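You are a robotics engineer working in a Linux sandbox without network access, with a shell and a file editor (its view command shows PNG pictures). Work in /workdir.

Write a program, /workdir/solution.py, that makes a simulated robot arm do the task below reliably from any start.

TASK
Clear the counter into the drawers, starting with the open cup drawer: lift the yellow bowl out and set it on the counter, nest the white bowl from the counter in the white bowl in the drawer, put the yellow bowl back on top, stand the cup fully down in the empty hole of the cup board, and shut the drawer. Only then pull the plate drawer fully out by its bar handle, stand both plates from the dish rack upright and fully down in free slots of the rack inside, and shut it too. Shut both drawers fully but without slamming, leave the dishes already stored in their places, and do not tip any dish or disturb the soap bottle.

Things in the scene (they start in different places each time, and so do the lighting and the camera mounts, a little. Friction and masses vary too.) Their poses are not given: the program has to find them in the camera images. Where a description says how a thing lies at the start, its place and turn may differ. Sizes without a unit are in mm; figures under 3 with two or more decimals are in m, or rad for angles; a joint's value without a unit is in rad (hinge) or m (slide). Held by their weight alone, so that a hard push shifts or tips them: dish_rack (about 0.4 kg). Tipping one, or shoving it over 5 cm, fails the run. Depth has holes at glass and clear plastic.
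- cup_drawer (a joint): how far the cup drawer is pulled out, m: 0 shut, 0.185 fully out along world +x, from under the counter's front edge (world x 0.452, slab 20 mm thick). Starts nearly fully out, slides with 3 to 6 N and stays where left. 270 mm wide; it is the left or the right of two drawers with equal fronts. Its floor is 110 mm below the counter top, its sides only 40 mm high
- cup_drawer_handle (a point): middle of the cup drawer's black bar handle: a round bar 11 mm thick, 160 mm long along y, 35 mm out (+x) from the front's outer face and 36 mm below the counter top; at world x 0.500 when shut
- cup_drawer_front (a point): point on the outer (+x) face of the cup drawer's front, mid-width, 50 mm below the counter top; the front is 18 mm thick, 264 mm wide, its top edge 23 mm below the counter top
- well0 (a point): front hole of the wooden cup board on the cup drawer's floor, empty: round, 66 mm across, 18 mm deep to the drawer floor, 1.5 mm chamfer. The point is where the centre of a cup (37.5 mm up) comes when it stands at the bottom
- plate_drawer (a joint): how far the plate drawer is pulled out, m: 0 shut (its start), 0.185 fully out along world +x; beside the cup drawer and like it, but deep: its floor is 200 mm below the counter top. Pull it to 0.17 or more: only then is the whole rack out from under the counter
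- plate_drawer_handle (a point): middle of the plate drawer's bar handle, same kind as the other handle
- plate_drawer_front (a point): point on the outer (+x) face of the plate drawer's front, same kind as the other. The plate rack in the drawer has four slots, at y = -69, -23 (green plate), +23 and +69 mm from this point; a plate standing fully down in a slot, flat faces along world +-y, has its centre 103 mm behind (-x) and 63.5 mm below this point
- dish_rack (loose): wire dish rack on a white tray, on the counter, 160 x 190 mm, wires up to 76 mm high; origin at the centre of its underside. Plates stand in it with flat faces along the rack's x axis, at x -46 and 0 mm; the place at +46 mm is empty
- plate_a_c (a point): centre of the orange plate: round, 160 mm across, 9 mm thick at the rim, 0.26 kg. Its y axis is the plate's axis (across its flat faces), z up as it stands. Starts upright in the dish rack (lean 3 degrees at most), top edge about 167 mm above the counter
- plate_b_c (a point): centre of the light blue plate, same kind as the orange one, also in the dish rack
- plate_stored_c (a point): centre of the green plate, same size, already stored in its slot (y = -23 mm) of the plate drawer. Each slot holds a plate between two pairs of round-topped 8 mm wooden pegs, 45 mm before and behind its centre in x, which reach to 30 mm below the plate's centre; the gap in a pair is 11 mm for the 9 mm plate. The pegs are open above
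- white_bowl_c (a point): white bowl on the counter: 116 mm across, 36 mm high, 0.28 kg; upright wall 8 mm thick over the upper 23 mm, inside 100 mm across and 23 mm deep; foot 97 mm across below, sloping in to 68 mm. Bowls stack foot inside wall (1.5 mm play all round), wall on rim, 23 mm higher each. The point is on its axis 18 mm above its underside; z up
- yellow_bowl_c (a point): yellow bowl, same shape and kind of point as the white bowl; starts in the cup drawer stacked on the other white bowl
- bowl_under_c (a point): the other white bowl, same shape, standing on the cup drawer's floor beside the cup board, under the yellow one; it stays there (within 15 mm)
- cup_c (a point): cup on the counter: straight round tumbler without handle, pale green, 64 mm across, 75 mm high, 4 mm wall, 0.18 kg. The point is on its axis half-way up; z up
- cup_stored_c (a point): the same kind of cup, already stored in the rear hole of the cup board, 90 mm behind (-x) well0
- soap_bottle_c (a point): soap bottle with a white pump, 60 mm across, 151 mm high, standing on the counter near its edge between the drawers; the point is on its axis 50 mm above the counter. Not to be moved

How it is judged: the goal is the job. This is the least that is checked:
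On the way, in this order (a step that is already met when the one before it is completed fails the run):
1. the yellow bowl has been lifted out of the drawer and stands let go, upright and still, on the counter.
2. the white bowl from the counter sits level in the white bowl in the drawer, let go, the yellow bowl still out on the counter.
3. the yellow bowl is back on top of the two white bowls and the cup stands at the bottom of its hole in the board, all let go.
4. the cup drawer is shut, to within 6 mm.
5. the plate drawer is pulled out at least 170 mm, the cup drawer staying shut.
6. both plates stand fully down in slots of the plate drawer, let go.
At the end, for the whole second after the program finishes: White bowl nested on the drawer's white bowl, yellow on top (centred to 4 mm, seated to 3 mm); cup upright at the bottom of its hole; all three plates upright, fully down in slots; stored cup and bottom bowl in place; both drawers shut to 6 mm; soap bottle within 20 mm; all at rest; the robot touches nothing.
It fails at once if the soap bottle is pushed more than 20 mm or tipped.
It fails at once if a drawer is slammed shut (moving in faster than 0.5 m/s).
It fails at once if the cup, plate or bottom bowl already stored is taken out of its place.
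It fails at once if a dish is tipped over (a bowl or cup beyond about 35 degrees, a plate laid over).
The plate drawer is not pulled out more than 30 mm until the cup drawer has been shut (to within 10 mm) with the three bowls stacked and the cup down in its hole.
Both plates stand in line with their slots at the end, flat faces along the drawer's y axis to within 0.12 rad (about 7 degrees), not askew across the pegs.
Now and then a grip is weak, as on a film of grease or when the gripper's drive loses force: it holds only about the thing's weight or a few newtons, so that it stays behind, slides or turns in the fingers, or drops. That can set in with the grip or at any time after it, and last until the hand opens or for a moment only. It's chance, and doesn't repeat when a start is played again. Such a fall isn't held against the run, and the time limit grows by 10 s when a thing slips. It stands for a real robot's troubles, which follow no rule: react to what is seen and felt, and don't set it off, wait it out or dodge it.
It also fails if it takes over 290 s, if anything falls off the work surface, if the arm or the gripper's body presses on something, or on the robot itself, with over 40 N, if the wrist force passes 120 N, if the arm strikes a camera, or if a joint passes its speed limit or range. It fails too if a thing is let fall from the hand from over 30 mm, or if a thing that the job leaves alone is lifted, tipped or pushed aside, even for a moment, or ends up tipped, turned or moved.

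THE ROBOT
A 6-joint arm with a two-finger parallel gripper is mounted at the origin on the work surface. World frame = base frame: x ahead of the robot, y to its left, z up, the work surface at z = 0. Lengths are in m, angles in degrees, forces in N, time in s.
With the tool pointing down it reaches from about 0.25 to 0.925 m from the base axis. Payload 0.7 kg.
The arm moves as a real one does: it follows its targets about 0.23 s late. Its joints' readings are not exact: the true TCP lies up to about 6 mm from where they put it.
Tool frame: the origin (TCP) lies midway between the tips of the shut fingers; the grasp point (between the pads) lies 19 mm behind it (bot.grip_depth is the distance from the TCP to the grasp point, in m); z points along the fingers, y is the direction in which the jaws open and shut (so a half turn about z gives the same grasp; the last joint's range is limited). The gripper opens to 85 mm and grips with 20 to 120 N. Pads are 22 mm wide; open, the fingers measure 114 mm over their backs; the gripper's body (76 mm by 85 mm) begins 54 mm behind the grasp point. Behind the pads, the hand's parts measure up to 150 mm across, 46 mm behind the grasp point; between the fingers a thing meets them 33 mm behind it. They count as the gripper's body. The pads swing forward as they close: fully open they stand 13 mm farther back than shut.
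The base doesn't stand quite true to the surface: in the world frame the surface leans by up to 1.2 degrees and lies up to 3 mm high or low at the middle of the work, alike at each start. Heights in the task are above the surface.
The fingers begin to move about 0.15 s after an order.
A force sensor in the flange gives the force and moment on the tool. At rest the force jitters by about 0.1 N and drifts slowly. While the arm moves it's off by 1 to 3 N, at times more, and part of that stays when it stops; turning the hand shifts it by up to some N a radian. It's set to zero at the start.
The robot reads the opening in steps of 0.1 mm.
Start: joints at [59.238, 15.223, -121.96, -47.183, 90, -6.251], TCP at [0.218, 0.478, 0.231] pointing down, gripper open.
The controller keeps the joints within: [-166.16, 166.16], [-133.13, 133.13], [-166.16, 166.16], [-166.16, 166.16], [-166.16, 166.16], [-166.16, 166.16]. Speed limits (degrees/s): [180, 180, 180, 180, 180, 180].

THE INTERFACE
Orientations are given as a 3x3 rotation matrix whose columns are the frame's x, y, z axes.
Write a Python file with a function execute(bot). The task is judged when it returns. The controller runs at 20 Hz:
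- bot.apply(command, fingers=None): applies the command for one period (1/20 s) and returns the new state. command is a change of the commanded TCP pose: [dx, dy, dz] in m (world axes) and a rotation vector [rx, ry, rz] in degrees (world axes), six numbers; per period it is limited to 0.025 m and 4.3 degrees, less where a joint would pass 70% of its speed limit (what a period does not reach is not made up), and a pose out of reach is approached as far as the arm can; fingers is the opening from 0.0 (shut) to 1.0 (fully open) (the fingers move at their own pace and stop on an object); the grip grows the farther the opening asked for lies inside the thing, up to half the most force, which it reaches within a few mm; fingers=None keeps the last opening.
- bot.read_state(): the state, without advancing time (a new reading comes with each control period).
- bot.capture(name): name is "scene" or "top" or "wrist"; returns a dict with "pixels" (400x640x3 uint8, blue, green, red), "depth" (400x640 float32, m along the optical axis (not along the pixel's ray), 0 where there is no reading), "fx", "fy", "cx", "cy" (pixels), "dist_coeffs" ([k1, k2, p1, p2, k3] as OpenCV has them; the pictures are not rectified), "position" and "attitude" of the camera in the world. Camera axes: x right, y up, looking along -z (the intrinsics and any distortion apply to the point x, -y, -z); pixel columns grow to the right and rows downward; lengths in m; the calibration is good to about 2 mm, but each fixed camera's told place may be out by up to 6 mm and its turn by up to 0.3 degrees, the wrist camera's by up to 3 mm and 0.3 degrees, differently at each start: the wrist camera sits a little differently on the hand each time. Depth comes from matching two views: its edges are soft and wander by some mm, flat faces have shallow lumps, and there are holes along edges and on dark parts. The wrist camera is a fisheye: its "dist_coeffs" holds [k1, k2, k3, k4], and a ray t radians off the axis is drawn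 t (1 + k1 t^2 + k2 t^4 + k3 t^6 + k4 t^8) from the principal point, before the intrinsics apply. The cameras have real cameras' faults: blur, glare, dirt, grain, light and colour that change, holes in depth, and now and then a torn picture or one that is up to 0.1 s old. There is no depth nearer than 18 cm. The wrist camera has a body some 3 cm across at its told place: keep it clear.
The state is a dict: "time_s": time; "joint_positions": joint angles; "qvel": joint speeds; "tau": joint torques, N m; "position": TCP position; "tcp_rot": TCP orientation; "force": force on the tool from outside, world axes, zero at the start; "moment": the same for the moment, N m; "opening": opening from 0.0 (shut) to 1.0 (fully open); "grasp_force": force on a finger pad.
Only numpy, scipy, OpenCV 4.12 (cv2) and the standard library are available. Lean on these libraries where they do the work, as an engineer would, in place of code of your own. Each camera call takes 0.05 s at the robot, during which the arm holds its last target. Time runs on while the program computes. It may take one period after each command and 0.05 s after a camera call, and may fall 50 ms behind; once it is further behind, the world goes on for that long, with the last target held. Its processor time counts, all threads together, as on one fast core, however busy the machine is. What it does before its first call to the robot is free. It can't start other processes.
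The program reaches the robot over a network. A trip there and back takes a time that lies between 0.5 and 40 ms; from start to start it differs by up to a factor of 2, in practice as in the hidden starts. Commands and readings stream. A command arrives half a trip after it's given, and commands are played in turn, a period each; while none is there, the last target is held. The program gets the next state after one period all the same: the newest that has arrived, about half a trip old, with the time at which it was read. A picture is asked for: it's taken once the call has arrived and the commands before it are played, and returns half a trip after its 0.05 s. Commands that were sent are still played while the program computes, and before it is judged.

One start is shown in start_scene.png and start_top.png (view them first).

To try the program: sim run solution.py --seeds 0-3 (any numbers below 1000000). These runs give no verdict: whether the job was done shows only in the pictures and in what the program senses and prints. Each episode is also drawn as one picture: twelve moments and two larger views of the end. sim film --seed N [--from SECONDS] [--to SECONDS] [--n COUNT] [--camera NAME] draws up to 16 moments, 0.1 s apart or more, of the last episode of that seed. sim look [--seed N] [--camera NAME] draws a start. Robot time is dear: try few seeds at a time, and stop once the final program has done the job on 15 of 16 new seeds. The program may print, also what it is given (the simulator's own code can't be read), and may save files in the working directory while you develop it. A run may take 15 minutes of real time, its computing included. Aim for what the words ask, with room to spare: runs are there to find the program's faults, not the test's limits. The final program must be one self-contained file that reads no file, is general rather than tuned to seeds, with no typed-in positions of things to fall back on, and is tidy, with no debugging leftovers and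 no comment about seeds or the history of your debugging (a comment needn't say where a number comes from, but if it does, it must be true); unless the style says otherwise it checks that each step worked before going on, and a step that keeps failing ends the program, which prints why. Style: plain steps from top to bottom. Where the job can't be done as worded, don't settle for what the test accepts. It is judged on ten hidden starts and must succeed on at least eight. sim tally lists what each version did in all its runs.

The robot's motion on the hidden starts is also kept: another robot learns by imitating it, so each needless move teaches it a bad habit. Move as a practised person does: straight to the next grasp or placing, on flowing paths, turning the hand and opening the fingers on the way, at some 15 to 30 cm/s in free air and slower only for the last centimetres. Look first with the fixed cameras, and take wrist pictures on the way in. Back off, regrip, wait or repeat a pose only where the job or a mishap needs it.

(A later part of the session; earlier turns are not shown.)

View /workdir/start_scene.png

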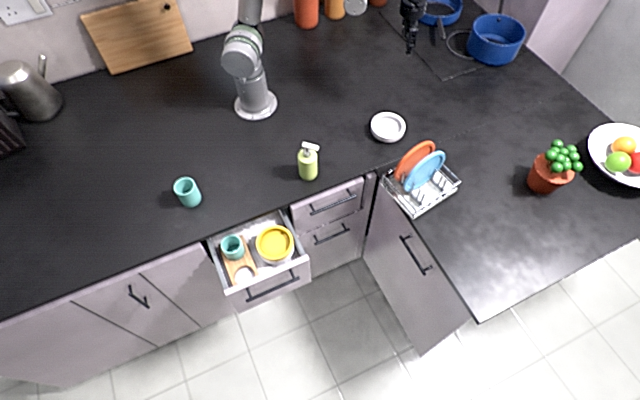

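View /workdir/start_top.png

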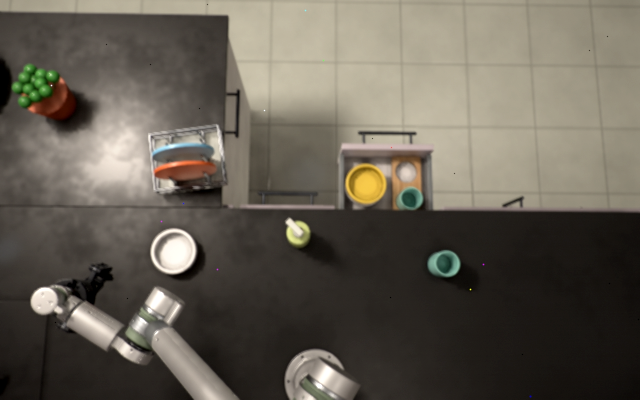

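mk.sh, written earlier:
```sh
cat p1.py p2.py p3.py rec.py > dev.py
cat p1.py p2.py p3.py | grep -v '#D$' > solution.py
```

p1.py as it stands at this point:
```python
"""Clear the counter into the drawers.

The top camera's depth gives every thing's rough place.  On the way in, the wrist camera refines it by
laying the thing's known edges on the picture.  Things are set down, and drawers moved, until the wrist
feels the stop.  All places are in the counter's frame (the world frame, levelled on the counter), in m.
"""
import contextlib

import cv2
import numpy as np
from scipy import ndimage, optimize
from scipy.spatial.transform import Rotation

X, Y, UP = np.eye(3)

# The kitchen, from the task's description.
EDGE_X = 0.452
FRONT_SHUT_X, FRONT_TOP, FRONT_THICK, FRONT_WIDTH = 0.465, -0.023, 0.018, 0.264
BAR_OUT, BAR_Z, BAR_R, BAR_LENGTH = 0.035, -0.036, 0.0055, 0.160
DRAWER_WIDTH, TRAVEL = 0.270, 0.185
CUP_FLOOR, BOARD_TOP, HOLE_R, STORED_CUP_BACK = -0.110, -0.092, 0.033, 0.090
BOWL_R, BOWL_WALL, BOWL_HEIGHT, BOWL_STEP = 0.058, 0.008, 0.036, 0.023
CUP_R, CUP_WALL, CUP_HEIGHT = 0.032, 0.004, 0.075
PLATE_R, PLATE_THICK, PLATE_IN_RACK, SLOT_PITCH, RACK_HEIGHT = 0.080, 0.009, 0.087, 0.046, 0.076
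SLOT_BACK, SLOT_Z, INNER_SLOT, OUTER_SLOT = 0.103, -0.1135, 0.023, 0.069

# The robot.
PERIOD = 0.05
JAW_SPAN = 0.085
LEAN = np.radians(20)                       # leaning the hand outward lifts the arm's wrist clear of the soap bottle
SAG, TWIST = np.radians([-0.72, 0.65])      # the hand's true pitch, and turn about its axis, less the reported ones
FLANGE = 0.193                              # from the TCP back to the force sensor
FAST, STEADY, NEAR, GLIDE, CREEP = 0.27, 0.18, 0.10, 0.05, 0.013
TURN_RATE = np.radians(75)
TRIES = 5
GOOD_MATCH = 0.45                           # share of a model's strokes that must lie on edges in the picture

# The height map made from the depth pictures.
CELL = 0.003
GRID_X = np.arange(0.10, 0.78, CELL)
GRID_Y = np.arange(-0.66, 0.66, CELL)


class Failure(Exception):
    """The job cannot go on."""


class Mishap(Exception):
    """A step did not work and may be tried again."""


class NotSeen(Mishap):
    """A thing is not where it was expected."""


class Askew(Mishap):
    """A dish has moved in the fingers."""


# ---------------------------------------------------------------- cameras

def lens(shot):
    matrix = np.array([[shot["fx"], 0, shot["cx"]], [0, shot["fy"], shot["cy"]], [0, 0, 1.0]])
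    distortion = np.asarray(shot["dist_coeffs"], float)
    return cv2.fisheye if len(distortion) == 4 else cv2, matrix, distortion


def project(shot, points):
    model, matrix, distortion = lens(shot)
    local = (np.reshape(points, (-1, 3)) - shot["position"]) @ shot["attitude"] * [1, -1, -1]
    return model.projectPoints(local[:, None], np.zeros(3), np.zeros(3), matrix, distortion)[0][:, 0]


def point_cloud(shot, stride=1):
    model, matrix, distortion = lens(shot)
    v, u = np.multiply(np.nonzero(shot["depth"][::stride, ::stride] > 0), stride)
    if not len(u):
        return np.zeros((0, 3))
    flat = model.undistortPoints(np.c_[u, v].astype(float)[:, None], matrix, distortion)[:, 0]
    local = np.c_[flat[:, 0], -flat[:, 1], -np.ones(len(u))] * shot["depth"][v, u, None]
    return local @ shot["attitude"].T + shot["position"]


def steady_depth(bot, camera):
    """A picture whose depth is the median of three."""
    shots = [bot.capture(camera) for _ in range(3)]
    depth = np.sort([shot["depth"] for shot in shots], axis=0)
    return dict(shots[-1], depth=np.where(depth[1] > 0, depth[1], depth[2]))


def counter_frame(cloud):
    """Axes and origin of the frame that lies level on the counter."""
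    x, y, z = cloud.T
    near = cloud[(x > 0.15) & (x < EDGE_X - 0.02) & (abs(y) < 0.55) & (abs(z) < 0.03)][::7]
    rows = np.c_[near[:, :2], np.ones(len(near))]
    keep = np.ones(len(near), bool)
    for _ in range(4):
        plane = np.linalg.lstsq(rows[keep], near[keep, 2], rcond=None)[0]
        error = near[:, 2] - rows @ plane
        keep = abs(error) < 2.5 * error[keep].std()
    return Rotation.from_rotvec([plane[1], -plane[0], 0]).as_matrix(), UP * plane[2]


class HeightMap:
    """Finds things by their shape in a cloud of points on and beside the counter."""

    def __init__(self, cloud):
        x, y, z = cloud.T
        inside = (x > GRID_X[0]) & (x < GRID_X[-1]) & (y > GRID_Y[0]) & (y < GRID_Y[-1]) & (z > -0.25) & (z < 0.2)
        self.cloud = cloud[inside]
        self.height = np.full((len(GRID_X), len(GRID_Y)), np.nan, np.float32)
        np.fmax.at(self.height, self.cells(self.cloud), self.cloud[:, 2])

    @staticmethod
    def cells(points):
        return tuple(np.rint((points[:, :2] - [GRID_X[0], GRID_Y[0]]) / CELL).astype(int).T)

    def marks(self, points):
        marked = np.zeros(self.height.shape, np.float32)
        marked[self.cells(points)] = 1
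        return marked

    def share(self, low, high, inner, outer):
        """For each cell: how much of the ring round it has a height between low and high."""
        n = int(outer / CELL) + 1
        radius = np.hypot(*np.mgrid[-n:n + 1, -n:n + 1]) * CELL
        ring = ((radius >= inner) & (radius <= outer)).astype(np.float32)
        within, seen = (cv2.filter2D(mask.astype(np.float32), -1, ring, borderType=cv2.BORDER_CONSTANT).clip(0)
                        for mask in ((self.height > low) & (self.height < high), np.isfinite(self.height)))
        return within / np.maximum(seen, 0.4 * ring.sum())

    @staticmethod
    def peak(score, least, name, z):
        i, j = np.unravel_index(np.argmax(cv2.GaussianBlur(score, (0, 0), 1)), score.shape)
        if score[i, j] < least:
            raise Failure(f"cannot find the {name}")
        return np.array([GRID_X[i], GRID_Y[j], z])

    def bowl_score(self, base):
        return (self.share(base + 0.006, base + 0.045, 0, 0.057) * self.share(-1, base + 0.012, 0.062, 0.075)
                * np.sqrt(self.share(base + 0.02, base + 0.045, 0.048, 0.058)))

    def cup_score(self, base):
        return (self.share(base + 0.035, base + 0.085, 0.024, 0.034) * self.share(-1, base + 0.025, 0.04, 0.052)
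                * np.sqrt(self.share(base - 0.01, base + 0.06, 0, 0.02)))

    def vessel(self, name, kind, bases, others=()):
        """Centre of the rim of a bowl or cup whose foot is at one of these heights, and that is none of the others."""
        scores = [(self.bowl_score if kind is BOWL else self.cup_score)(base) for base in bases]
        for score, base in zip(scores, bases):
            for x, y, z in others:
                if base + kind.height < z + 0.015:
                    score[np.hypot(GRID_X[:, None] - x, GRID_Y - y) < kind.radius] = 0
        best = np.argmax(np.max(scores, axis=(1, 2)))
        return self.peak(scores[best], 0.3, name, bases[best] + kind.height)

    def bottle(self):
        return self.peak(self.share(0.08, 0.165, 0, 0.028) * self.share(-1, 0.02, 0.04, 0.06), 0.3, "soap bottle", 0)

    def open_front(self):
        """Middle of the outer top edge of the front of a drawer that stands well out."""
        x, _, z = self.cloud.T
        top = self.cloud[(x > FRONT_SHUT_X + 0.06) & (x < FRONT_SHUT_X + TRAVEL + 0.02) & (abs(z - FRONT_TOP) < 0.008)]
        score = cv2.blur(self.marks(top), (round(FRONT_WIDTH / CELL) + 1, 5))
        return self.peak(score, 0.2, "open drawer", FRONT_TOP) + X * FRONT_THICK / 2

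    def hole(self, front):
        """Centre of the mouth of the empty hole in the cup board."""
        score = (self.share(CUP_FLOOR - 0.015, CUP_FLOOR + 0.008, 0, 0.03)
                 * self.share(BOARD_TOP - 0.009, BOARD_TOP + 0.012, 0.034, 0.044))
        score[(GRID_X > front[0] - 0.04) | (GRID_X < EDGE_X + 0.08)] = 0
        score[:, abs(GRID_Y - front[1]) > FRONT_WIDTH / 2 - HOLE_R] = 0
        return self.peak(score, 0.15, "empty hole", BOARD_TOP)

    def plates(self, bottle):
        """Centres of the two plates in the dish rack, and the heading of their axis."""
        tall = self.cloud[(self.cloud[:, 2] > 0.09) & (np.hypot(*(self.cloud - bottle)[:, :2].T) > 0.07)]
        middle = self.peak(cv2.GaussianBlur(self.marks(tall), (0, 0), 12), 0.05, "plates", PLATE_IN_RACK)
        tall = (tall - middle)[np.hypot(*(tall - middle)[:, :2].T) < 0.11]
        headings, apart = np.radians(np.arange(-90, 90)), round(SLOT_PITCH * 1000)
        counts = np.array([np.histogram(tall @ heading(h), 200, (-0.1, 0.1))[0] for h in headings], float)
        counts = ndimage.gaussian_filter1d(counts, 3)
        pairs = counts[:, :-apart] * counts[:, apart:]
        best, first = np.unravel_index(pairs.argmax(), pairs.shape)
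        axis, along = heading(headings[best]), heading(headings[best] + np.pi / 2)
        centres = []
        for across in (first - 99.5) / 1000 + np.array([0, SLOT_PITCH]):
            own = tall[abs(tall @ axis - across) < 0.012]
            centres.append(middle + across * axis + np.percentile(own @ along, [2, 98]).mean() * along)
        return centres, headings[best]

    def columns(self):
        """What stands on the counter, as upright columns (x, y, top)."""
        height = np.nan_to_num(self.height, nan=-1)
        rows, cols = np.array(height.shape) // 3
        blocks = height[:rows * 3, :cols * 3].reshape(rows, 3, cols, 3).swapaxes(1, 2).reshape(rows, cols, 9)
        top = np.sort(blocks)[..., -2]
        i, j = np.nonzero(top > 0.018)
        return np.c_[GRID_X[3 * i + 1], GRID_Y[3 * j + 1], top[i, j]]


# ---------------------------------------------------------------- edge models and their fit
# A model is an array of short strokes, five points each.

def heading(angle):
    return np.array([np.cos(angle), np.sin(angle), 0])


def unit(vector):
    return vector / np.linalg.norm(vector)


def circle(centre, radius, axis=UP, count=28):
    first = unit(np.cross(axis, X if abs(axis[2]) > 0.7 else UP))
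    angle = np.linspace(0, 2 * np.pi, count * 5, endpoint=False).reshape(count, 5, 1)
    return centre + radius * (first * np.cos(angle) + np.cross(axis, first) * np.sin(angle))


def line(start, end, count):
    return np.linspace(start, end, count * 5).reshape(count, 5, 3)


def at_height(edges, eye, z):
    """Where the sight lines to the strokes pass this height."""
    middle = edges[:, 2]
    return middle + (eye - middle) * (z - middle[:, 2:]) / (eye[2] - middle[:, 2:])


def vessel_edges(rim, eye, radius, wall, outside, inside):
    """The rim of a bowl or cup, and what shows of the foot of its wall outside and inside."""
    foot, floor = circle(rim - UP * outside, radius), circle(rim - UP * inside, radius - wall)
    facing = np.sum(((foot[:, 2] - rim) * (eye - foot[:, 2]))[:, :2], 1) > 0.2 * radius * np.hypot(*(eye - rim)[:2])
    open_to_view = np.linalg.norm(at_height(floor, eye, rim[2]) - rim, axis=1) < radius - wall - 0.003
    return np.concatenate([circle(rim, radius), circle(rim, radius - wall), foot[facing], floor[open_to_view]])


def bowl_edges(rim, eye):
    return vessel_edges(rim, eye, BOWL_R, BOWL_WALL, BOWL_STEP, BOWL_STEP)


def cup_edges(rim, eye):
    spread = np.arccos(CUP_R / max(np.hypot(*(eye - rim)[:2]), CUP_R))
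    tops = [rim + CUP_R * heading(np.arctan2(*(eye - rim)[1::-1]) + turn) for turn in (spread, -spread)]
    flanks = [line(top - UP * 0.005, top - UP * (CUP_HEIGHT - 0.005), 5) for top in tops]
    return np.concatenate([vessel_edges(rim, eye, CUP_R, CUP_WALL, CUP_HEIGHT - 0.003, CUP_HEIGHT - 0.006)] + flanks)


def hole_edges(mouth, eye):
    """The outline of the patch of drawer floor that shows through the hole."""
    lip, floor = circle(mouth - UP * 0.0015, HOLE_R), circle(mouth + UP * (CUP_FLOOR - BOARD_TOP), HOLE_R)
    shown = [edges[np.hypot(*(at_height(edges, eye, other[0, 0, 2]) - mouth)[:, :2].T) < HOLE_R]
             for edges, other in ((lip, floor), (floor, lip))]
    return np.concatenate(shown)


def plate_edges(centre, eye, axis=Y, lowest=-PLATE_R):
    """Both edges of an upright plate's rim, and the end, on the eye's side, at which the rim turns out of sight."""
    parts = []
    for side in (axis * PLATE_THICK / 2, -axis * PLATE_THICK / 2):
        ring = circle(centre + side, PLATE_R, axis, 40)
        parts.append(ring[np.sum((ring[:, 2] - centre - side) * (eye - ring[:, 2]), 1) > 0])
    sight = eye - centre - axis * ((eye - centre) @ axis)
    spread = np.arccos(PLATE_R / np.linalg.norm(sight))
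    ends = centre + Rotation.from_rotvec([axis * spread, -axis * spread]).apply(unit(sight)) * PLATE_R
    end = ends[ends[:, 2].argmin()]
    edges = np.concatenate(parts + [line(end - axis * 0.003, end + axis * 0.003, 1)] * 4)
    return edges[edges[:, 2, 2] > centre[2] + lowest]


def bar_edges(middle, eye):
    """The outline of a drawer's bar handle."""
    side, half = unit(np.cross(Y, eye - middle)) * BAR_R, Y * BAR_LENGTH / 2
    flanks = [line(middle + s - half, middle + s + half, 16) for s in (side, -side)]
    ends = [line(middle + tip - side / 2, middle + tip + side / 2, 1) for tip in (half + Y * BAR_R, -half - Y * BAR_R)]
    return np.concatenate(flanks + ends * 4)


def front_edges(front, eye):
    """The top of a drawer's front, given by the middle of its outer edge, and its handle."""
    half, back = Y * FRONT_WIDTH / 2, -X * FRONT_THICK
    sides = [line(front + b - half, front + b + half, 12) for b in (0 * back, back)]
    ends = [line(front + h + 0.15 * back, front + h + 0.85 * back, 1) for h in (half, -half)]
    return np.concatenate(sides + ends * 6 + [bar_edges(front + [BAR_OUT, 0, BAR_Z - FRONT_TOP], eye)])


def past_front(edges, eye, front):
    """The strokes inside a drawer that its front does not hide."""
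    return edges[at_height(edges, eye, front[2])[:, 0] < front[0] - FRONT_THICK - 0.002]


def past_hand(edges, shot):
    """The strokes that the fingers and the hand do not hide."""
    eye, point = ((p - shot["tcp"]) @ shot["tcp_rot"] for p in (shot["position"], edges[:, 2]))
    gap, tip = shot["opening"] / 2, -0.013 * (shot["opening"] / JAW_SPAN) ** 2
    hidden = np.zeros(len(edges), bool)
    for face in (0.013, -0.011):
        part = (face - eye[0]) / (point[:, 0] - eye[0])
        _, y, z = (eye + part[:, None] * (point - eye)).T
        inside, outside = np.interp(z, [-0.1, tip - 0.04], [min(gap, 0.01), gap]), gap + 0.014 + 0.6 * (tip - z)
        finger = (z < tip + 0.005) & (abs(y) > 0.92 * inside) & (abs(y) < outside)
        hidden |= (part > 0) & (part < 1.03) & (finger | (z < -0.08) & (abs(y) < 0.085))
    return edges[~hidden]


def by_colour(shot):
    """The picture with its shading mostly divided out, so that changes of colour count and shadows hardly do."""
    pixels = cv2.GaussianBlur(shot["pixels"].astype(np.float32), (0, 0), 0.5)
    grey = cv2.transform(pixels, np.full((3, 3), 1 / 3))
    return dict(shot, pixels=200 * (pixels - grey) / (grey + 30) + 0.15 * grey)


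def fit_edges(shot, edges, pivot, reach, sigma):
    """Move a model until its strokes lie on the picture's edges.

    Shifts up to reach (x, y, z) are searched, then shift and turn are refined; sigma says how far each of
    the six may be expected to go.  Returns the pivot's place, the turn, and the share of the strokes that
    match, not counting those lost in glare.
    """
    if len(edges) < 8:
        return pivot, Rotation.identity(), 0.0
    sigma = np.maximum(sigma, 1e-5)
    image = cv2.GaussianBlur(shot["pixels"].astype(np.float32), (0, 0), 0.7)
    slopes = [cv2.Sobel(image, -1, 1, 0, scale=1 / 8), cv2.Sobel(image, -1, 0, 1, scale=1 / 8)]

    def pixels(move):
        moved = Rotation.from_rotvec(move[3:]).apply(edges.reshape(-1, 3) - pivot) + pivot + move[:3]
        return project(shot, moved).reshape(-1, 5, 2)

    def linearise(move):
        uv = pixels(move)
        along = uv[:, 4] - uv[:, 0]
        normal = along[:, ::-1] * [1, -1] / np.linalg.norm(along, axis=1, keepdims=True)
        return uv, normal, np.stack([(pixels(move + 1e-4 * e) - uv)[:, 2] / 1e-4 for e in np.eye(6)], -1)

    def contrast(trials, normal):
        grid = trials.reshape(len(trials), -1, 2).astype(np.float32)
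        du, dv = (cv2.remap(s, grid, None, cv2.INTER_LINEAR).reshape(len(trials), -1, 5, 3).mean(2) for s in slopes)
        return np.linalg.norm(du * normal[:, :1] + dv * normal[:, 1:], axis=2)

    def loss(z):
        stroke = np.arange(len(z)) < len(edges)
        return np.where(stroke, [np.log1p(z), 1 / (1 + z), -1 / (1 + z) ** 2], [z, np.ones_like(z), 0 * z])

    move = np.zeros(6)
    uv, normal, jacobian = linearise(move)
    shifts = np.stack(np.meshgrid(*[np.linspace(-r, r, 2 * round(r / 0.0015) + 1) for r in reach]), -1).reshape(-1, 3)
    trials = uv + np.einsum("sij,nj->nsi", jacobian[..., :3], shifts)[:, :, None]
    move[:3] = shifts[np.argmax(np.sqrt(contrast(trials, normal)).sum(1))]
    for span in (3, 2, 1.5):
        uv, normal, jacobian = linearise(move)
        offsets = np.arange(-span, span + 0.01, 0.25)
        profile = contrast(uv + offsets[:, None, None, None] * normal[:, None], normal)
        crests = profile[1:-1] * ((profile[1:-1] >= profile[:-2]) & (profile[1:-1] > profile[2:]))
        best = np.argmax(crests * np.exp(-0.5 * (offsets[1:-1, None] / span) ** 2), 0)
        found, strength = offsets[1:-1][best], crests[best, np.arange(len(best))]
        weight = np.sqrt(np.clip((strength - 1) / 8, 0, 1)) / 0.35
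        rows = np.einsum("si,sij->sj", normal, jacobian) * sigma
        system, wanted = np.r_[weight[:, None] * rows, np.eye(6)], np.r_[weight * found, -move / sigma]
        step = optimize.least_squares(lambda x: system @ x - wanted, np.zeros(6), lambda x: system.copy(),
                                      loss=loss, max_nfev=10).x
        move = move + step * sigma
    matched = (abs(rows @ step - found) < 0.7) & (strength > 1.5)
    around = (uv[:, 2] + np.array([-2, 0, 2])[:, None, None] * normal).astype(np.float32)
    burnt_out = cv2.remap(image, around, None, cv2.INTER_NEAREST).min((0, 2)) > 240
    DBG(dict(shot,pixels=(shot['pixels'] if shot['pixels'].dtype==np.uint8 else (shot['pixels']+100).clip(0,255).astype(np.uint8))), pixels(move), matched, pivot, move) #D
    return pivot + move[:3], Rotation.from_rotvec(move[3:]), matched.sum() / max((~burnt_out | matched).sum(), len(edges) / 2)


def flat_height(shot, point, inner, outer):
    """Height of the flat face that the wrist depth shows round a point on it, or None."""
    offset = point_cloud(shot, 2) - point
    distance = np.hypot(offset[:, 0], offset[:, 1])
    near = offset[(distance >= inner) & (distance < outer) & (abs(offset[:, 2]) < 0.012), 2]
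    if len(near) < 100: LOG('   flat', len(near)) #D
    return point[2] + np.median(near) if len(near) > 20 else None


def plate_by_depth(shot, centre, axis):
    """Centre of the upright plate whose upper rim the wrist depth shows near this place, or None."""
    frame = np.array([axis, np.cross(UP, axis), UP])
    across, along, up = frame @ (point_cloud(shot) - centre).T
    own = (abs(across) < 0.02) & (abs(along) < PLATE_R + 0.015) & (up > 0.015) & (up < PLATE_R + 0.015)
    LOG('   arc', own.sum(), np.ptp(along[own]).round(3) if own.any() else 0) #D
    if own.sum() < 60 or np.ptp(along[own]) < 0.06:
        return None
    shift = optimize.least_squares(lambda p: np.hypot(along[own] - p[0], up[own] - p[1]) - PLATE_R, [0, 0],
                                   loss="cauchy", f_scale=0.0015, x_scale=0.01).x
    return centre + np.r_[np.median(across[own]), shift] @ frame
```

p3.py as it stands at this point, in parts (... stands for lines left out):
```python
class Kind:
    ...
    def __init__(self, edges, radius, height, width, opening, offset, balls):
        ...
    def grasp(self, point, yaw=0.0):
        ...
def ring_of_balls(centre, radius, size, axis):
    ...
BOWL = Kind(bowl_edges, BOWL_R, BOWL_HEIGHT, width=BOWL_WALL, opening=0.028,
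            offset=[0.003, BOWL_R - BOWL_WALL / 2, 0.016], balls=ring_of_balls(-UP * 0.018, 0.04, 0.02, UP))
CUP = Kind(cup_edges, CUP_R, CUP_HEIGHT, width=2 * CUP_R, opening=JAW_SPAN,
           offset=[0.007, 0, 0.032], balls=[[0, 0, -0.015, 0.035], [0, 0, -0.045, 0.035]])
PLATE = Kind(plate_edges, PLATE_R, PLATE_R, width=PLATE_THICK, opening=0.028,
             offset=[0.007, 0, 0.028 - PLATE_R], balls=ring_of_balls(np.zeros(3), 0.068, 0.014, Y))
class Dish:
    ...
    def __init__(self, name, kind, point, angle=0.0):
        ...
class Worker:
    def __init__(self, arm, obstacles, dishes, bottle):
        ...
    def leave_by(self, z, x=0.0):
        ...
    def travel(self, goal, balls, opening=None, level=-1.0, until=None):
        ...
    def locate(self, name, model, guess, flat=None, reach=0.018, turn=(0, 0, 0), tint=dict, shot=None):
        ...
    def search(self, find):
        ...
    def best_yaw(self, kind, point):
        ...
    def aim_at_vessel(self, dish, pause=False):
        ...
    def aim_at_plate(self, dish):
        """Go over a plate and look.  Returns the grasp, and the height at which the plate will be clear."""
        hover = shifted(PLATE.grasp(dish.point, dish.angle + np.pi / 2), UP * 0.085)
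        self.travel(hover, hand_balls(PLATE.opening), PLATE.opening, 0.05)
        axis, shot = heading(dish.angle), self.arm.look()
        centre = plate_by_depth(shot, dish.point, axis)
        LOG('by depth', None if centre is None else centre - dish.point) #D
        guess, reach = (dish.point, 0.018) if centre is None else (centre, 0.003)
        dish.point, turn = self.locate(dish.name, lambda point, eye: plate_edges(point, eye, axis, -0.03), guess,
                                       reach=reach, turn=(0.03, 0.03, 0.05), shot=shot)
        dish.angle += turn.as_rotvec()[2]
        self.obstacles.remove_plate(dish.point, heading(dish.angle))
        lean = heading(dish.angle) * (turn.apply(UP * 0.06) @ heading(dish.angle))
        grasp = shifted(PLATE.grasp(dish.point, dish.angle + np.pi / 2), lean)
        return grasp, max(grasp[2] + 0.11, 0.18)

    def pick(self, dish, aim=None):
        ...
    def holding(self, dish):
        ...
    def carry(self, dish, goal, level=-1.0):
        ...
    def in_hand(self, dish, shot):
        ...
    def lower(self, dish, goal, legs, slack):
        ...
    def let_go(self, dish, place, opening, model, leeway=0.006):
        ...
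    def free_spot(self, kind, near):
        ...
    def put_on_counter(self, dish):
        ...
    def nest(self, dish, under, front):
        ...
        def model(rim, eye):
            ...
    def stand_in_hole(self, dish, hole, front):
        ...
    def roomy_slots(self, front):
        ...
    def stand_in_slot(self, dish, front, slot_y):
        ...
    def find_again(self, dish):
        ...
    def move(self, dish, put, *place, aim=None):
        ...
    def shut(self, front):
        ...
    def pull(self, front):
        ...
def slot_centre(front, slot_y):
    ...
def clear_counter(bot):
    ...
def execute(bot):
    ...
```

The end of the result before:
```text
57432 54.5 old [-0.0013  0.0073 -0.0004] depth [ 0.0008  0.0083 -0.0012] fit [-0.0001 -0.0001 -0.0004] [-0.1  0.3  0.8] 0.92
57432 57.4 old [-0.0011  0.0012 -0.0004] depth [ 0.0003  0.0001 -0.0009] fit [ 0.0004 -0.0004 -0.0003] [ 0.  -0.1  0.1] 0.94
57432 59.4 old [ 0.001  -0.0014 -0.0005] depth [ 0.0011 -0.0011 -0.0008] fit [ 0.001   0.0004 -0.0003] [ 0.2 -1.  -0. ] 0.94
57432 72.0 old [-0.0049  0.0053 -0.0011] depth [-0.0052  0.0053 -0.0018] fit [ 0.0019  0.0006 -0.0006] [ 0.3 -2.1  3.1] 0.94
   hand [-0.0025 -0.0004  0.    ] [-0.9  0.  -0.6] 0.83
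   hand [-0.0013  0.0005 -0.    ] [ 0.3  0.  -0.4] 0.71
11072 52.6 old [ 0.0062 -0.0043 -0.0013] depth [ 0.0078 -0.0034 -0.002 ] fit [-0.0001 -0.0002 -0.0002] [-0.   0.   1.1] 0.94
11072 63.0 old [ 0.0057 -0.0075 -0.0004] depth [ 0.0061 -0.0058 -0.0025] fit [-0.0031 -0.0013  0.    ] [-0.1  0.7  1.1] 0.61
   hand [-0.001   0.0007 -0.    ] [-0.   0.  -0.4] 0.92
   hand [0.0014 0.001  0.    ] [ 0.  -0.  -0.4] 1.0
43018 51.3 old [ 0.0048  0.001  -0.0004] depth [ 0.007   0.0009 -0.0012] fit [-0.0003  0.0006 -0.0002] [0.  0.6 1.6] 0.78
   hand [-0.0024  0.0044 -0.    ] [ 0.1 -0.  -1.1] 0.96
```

```bash
cd /workdir; python3 - <<'E'
s=open('p1.py').read()
s=s.replace('"""Centre of the upright plate whose upper rim the wrist depth shows near this place, or None."""','"""Centre and turn about the vertical of a plate whose upper rim the wrist depth shows near this place, or None."""')
s=s.replace("    return centre + np.r_[np.median(across[own]), shift] @ frame\n","""    slope, middle = stats.siegelslopes(across[own][::3], along[own][::3] - shift[0])
    return centre + np.r_[middle, shift] @ frame, -slope
""").replace("import ndimage, optimize","import ndimage, optimize, stats")
open('p1.py','w').write(s)
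s=open('p3.py').read()
a=s.index("        centre = plate_by_depth(");b=s.index("        return grasp, max(grasp[2]")
s=s[:a]+'''        found = plate_by_depth(shot, dish.point, axis)
        LOG('by depth', None if found is None else (found[0] - dish.point, np.degrees(found[1]).round(1))) #D
        if found is None:
            centre, turn = self.locate(dish.name, lambda point, eye: plate_edges(point, eye, axis, -0.03), dish.point,
                                       reach=0.012, turn=(0, 0, 0.03), tint=by_colour, shot=shot)
            found = centre, turn.as_rotvec()[2]
        dish.point, dish.angle = found[0], dish.angle + found[1]
        self.obstacles.remove_plate(dish.point, heading(dish.angle))
        grasp = PLATE.grasp(dish.point, dish.angle + np.pi / 2)
'''+s[b:]
open('p3.py','w').write(s)
E
sh mk.sh; sim run dev.py --seeds 0,1,4 > o.txt; cat o.txt
```

```text
seed 0: ran (77.25 s, 0.4 s of it while the program computed)
  peaks (forces smoothed over 0.04 s; joint_speed as a share of its limit): {'wrist_N': 71.06, 'joint_speed': 0.29}
  printed:
    4.4 yellow bowl [ 0.5327 -0.1439 -0.0539] [-0.0083  0.0031 -0.0029] [-0.3 -0.1  0. ] 0.75
    6.2 closed 0.0068 55.5437 [ 4.803  -4.7781 -2.6216]
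    8.4 in hand yellow bowl [-0.0005 -0.0009 -0.0006] [ 0.3 -0.  -0. ] 0.91 0.0068 55.5052
    10.0 lower [ 0.0004 -0.0007 -0.0005] [-1.7437  0.6227 10.2359]
    10.3 let go yellow bowl [ 0.3703 -0.3102  0.0333] [ 0.0003 -0.0002  0.0002] [-0.1  0.4  0. ] 0.88
    10.3 yaw -18.0 0.025
    13.9 white bowl [0.3792 0.3923 0.033 ] [-0.0036 -0.0188 -0.0001] [0.3 0.4 0. ] 0.37
    14.5 white bowl [0.3796 0.4017 0.0328] [-0.0031 -0.0094 -0.0003] [1.1 0.5 0. ] 0.88
    16.2 closed 0.0068 56.1213 [ 5.0226 -7.1797 -1.9365]
    19.4 in hand white bowl [ 0.0001 -0.0006 -0.0014] [-0.3  0.8 -0. ] 0.61 0.0068 56.0344
    19.4 bottom bowl [ 0.5336 -0.145  -0.077 ] [ 0.0009 -0.0012 -0.0001] [ 0. -0.  0.] 0.61
    21.1 lower [ 0.001  -0.0005 -0.0001] [-2.2851 -0.8392  9.182 ]
    21.4 let go white bowl [ 0.534  -0.1461 -0.0544] [ 0.0004 -0.001  -0.0004] [ 0.5  0.4 -0. ] 0.71
    21.4 yaw 0.0 0.07
    23.5 yellow bowl [ 0.3711 -0.3106  0.0337] [ 0.0011 -0.0006  0.0006] [0.  0.1 0. ] 0.82
    25.1 closed 0.0068 55.9526 [ 4.6468 -5.6044 -1.9812]
    26.9 in hand yellow bowl [-0.0003 -0.0009 -0.0008] [-0.2  0.6 -0. ] 0.89 0.0068 55.8809
    26.9 white bowl [ 0.5364 -0.1457 -0.0531] [ 0.0028 -0.0006  0.001 ] [-0. -0. -0.] 0.47
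    28.7 lower [ 0.0013 -0.0002 -0.0008] [-2.3915 -0.6785  9.0675]
    29.0 let go yellow bowl [ 0.5372 -0.1455 -0.031 ] [ 0.0008  0.0002 -0.0009] [-0.2  0.3  0. ] 0.69
    29.0 yaw 0.0 0.07
    30.7 cup [ 0.3932 -0.1829  0.0724] [-0.0015 -0.0001  0.0003] [ 0.3 -0.3  0. ] 0.8
    32.4 closed 0.0618 64.4808 [ 2.9437 -3.5189 16.1444]
    34.3 in hand cup [-0.001  -0.0006 -0.0017] [ 0.3 -0.7  0. ] 0.65 0.0617 65.5615
    34.3 hole [ 0.5803 -0.2706 -0.0949] [0.0056 0.0022 0.    ] [ 0. -0.  0.] 0.96
    37.9 lower [ 0.0015 -0.     -0.0009] [-4.351   2.7554 13.3166]
    38.2 let go cup [ 0.5792 -0.2711 -0.04  ] [-0.0011 -0.0004 -0.0021] [ 0.7  0.3 -0. ] 0.74
    42.6 shut [-0.0015  0.0003  0.0008] [ 12.9309   0.0585 -12.6913]
    45.0 handle [ 0.4982  0.0826 -0.0395] [-0.0018  0.0034 -0.0006] [ 0. -0.  0.] 1.0
    46.5 closed 0.0103 15.3986 [-4.0097 -1.634   1.7366]
    48.6 pull [-0.0058  0.0009  0.0002] [-14.7615  -0.3873  13.9228]
    48.9 slots 0.07 0.07
    51.4    arc 422 0.151
    51.4 by depth (array([ 0.0037, -0.0017, -0.0028]), np.float64(0.3))
    53.0 closed 0.0079 59.8892 [-3.493  -0.7182 -0.4517]
    55.8 in hand plate [-0.0028 -0.0009 -0.    ] [-0.2  0.  -0. ] 0.73 0.0079 59.143
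    55.9 drawer front [ 0.6469  0.0844 -0.0272] [ 0.0028  0.0018 -0.0006] [ 0.  -0.   0.2] 0.92
    59.1 lower [0.0005 0.0001 0.0023] [-4.8626 -0.9569 15.0671]
    59.4 let go plate [ 0.5439  0.1079 -0.1177] [-0.      0.0008  0.    ] [0.2 0.  0.1] 0.94
    61.9    arc 396 0.141
    61.9 by depth (array([ 0.0017, -0.0048, -0.0025]), np.float64(-0.2))
    63.6 closed 0.0079 59.4072 [-3.7614 -0.4139 -0.7045]
    66.2 in hand plate [-0.0013 -0.0001 -0.    ] [0.6 0.  0.1] 0.81 0.0079 58.8882
    66.2 drawer front [ 0.6469  0.0844 -0.0272] [-0.0001 -0.      0.    ] [ 0. -0.  0.] 0.95
    69.5 lower [0.0005 0.0004 0.0015] [-4.7376 -0.1203 14.2794]
    69.8 let go plate [ 0.5438  0.1529 -0.1177] [ 0.     -0.0004  0.    ] [0.9 0.  0. ] 0.83
    74.6 shut [-0.0025  0.0003  0.001 ] [ 12.0196   0.7694 -13.5848]
    Done.
    log 47852
seed 1: ran (76.82 s, 0.38 s of it while the program computed)
  peaks (forces smoothed over 0.04 s; joint_speed as a share of its limit): {'wrist_N': 60.69, 'joint_speed': 0.51}
  printed:
    3.5 yellow bowl [ 0.5311  0.1416 -0.0506] [-0.0009 -0.0024  0.0004] [-0.4 -0.5 -0. ] 0.75
    5.2 closed 0.0073 57.1637 [-3.8843  0.3238  1.8366]
    7.1 in hand yellow bowl [-0.0005  0.0023 -0.001 ] [0.3 1.  0. ] 0.72 0.0073 57.0854
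    8.7 lower [ 0.0012  0.0005 -0.0007] [-2.0372 -1.8359 12.961 ]
    9.1 let go yellow bowl [0.3709 0.2313 0.0368] [0.0009 0.0013 0.0005] [-0.3  0.4  0. ] 0.77
    9.1 yaw -8.0 0.028
    10.6 white bowl [0.2914 0.3616 0.0359] [ 0.0033 -0.0049 -0.0005] [-0.3 -0.3 -0. ] 0.81
    12.3 closed 0.0069 54.3479 [-4.2546 -0.8914  2.2935]
    15.2 in hand white bowl [-0.0004  0.0023 -0.0014] [0.3 0.4 0. ] 0.79 0.0069 54.3198
    15.2 bottom bowl [ 0.5318  0.1427 -0.0736] [0.0007 0.0011 0.    ] [0. 0. 0.] 0.69
    17.0 lower [ 0.0011 -0.     -0.0009] [-2.4806 -1.5917 10.9521]
    17.3 let go white bowl [ 0.5333  0.1425 -0.0508] [ 0.0015 -0.0001 -0.0002] [-0.   0.8  0. ] 0.75
    17.3 yaw 2.0 0.042
    19.2 yellow bowl [0.3719 0.2312 0.0368] [0.0019 0.0012 0.0005] [-0.1 -0.2  0. ] 0.9
    20.8 closed 0.0073 57.4999 [-3.7967 -1.1336  2.6301]
    22.3 in hand yellow bowl [-0.0006  0.0023 -0.0007] [-0.3 -0.1  0. ] 0.81 0.0073 57.5132
    22.3 white bowl [ 0.5343  0.1428 -0.0502] [0.0025 0.0001 0.0004] [ 0. -0.  0.] 0.57
    24.0 lower [ 0.0011 -0.     -0.0002] [-2.9788 -1.3562 11.7381]
    24.3 let go yellow bowl [ 0.5356  0.1431 -0.0274] [ 0.0013  0.0003 -0.0002] [-0.4  0.1  0. ] 0.81
    24.3 yaw -1.0 0.07
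    26.7 cup [ 0.3824 -0.2306  0.0769] [ 0.0013 -0.0001  0.0016] [-0.1  0.2  0. ] 0.92
    28.3 closed 0.0618 66.4767 [-5.2476  1.9291 20.7346]
    30.7 in hand cup [ 0.0001  0.0029 -0.    ] [-0.8 -0.3 -0. ] 0.78 0.0617 65.5328
    30.8 hole [ 0.5793  0.0162 -0.0906] [ 0.0092 -0.0054  0.0011] [-0.  0. -0.] 1.0
    34.3 lower [0.0019 0.0002 0.    ] [-3.567   0.3277 14.4395]
    34.6 let go cup [ 0.5811  0.017  -0.0341] [ 0.0018  0.0008 -0.0005] [-0.5  0.6  0. ] 0.86
    39.2 shut [-0.0029  0.0003  0.0008] [ 11.7562   0.9142 -11.5434]
    41.5 handle [ 0.4959 -0.1999 -0.0335] [-0.0041 -0.0075  0.0021] [0. 0. 0.] 0.93
    43.1 closed 0.0103 15.5387 [1.3674 7.2136 2.2283]
    45.2 pull [-0.0052  0.0006 -0.0001] [-15.8016   2.4204  13.6736]
    45.5 slots 0.07 0.07
    48.8    arc 479 0.157
    48.8 by depth (array([ 0.0061, -0.0048, -0.0026]), np.float64(1.3))
    50.5 closed 0.0081 60.0123 [0.3509 2.4759 3.6595]
    54.0 in hand plate [-0.0018  0.002  -0.    ] [-0.1  0.  -0.3] 0.85 0.0081 59.3013
    54.0 drawer front [ 0.6479 -0.1961 -0.0234] [ 0.003   0.0038 -0.0028] [ 0.  -0.   0.4] 0.84
    57.2 lower [0.0006 0.     0.0032] [-4.0938  1.3726 12.3021]
    57.5 let go plate [ 0.5447 -0.173  -0.1139] [-0.      0.0009 -0.    ] [ 0.4 -0.   0.2] 0.78
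    60.9    arc 482 0.148
    60.9 by depth (array([ 0.0014, -0.0087, -0.0024]), np.float64(1.2))
    62.6 closed 0.0081 59.61 [0.9721 2.2154 3.0179]
    66.0 in hand plate [-0.0037  0.0025 -0.    ] [ 0.2  0.  -0.4] 0.88 0.0081 59.0069
    66.0 drawer front [ 0.6479 -0.1967 -0.0227] [ 0.     -0.0006  0.0006] [ 0.  -0.   0.1] 0.82
    69.1 lower [ 0.0005 -0.0002  0.0034] [-3.9731  0.3797 13.5513]
    69.5 let go plate [ 0.5447 -0.128  -0.1132] [-0.  0. -0.] [-0.1 -0.   0.1] 0.94
    74.2 shut [-0.0025  0.0004  0.0008] [ 12.7968   0.4007 -13.324 ]
    Done.
    log 34327
seed 4: ran (78.88 s, 0.49 s of it while the program computed)
  peaks (forces smoothed over 0.04 s; joint_speed as a share of its limit): {'wrist_N': 72.29, 'joint_speed': 0.29}
  printed:
    4.5 yellow bowl [ 0.5344 -0.142  -0.0543] [-0.0006  0.002  -0.0033] [-0.3 -0.2 -0. ] 0.84
    6.1 closed 0.0073 56.5224 [0.1944 5.0398 3.9874]
    8.0 in hand yellow bowl [ 0.0001  0.0003 -0.0019] [ 0.1  0.1 -0. ] 0.81 0.0073 56.6985
    9.7 lower [ 0.0009 -0.0006 -0.0014] [-2.5905  0.101  13.9432]
    10.0 let go yellow bowl [ 0.3705 -0.13    0.0327] [0.0005 0.     0.    ] [-0.4  0.6 -0. ] 0.75
    10.0 yaw -2.0 0.07
    11.5 white bowl [ 0.3327 -0.2975  0.033 ] [ 0.0023 -0.0026  0.0003] [-0.1 -0.6  0. ] 0.7
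    13.2 closed 0.0074 55.8248 [1.0115 3.8918 1.7977]
    14.9 in hand white bowl [ 0.0005  0.0006 -0.0008] [-0.5  0.9 -0. ] 0.72 0.0073 55.7127
    14.9 bottom bowl [ 0.5351 -0.1418 -0.0769] [0.0006 0.0002 0.0004] [ 0.  0. -0.] 0.67
    16.8 lower [ 0.0014  0.0002 -0.0007] [-2.4596 -0.8208 10.3533]
    17.1 let go white bowl [ 0.5373 -0.1432 -0.0538] [ 0.0022 -0.0014  0.0001] [ 1.1 -0.  -0. ] 0.67
    17.1 yaw 1.0 0.07
    18.9 yellow bowl [ 0.3714 -0.131   0.0329] [ 0.0014 -0.001   0.0002] [-0.2 -0.2 -0. ] 0.81
    20.6 closed 0.0071 57.0132 [0.9636 4.78   3.7735]
    22.0 in hand yellow bowl [-0.0019 -0.0018 -0.0091] [ 1.2  1.7 -0. ] 0.49 0.0064 65.4434
    22.0 in hand yellow bowl [-0.0014  0.0002 -0.0104] [-0.7 -0.4 -0. ] 0.52 0.0064 65.4434
    22.0 white bowl [ 0.5377 -0.1424 -0.0538] [ 0.0026 -0.0006  0.0001] [-0.  0. -0.] 0.55
    23.8 lower [ 0.0016 -0.     -0.0016] [ 0.2712 -0.2532  4.6033]
    24.1 let go yellow bowl [ 0.5375 -0.1429 -0.0317] [-0.0002 -0.0006 -0.0009] [ 0.8  0.2 -0. ] 0.77
    24.1 yaw -18.0 0.025
    27.4 cup [0.3298 0.3484 0.0705] [-0.0036 -0.0106 -0.0012] [ 0.2 -0.1  0. ] 0.89
    29.1 closed 0.0618 67.0234 [0.8462 4.2652 8.6506]
    33.1 in hand cup [-0.0007 -0.0001 -0.0009] [ 0.7 -1.1 -0. ] 0.71 0.0617 65.9075
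    33.2 hole [ 0.5794 -0.2677 -0.095 ] [ 0.003  -0.0027  0.0003] [0. 0. 0.] 1.0
    36.7 lower [ 0.0011 -0.     -0.0002] [-3.1984  0.8017  8.7868]
    37.0 let go cup [ 0.5763 -0.2683 -0.0401] [-0.0031 -0.0006 -0.0021] [-0.2  1.  -0. ] 0.75
    41.6 shut [-0.0029  0.0002  0.0009] [ 13.435   -0.1423 -13.1454]
    43.9 handle [ 0.4962  0.0818 -0.0392] [-0.0038 -0.0022  0.0001] [ 0. -0.  0.] 1.0
    45.5 closed 0.0103 16.3767 [ 2.3988 -0.3884  2.8358]
    47.5 pull [-0.0071  0.0008  0.0002] [-15.6173  -0.2537  14.0493]
    47.7 slots 0.0192 0.07
    50.0    arc 456 0.139
    50.0 by depth (array([ 0.0025, -0.0053, -0.0022]), np.float64(0.5))
    51.7 closed 0.0082 59.9312 [1.6028 0.2576 1.9274]
    54.4 in hand plate [-0.0062 -0.      0.    ] [-0.   0.   0.3] 0.77 0.0082 59.2625
    54.4 drawer front [ 0.6475  0.0824 -0.0277] [ 0.0047  0.0006 -0.0015] [ 0.  -0.   0.2] 0.89
    57.6 lower [-0.0006  0.0003  0.0036] [-6.9972 -0.159  16.6644]
    57.9 let go plate [ 0.5444  0.1046 -0.1182] [ 0.     -0.0006 -0.    ] [-0.6 -0.   0.2] 0.89
    60.2    arc 497 0.15
    60.2 by depth (array([-0.0009, -0.0028, -0.002 ]), np.float64(0.3))
    61.8 closed 0.0082 59.6137 [1.0303 0.8237 2.3502]
    Trying again: the plate slipped out of the fingers
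    63.5    arc 484 0.137
    63.5 by depth (array([-0.001 ,  0.0002, -0.0002]), np.float64(-0.1))
    65.1 closed 0.0082 59.1653 [ 1.9811 -0.6402  1.8508]
    67.7 in hand plate [-0.0037  0.0011 -0.    ] [ 0.7  0.  -0. ] 0.96 0.0082 58.7027
    67.7 drawer front [ 0.6476  0.0815 -0.028 ] [ 0.0001 -0.0009 -0.0003] [ 0.  -0.   0.3] 0.85
    71.0 lower [0.0006 0.0005 0.0032] [-5.6022 -0.3927 15.9046]
    71.3 let go plate [ 0.5443  0.1482 -0.1185] [ 0.     -0.0019  0.    ] [-0.3 -0.   0.3] 0.83
    76.2 shut [-0.0042  0.0003  0.001 ] [ 12.018    0.5272 -12.3042]
    Done.
    log 13725
seed 0 drawn, picture: /workdir/pics/film_23_0.png
seed 1 drawn, picture: /workdir/pics/film_23_1.png
seed 4 drawn, picture: /workdir/pics/film_23_4.png
3 run
```

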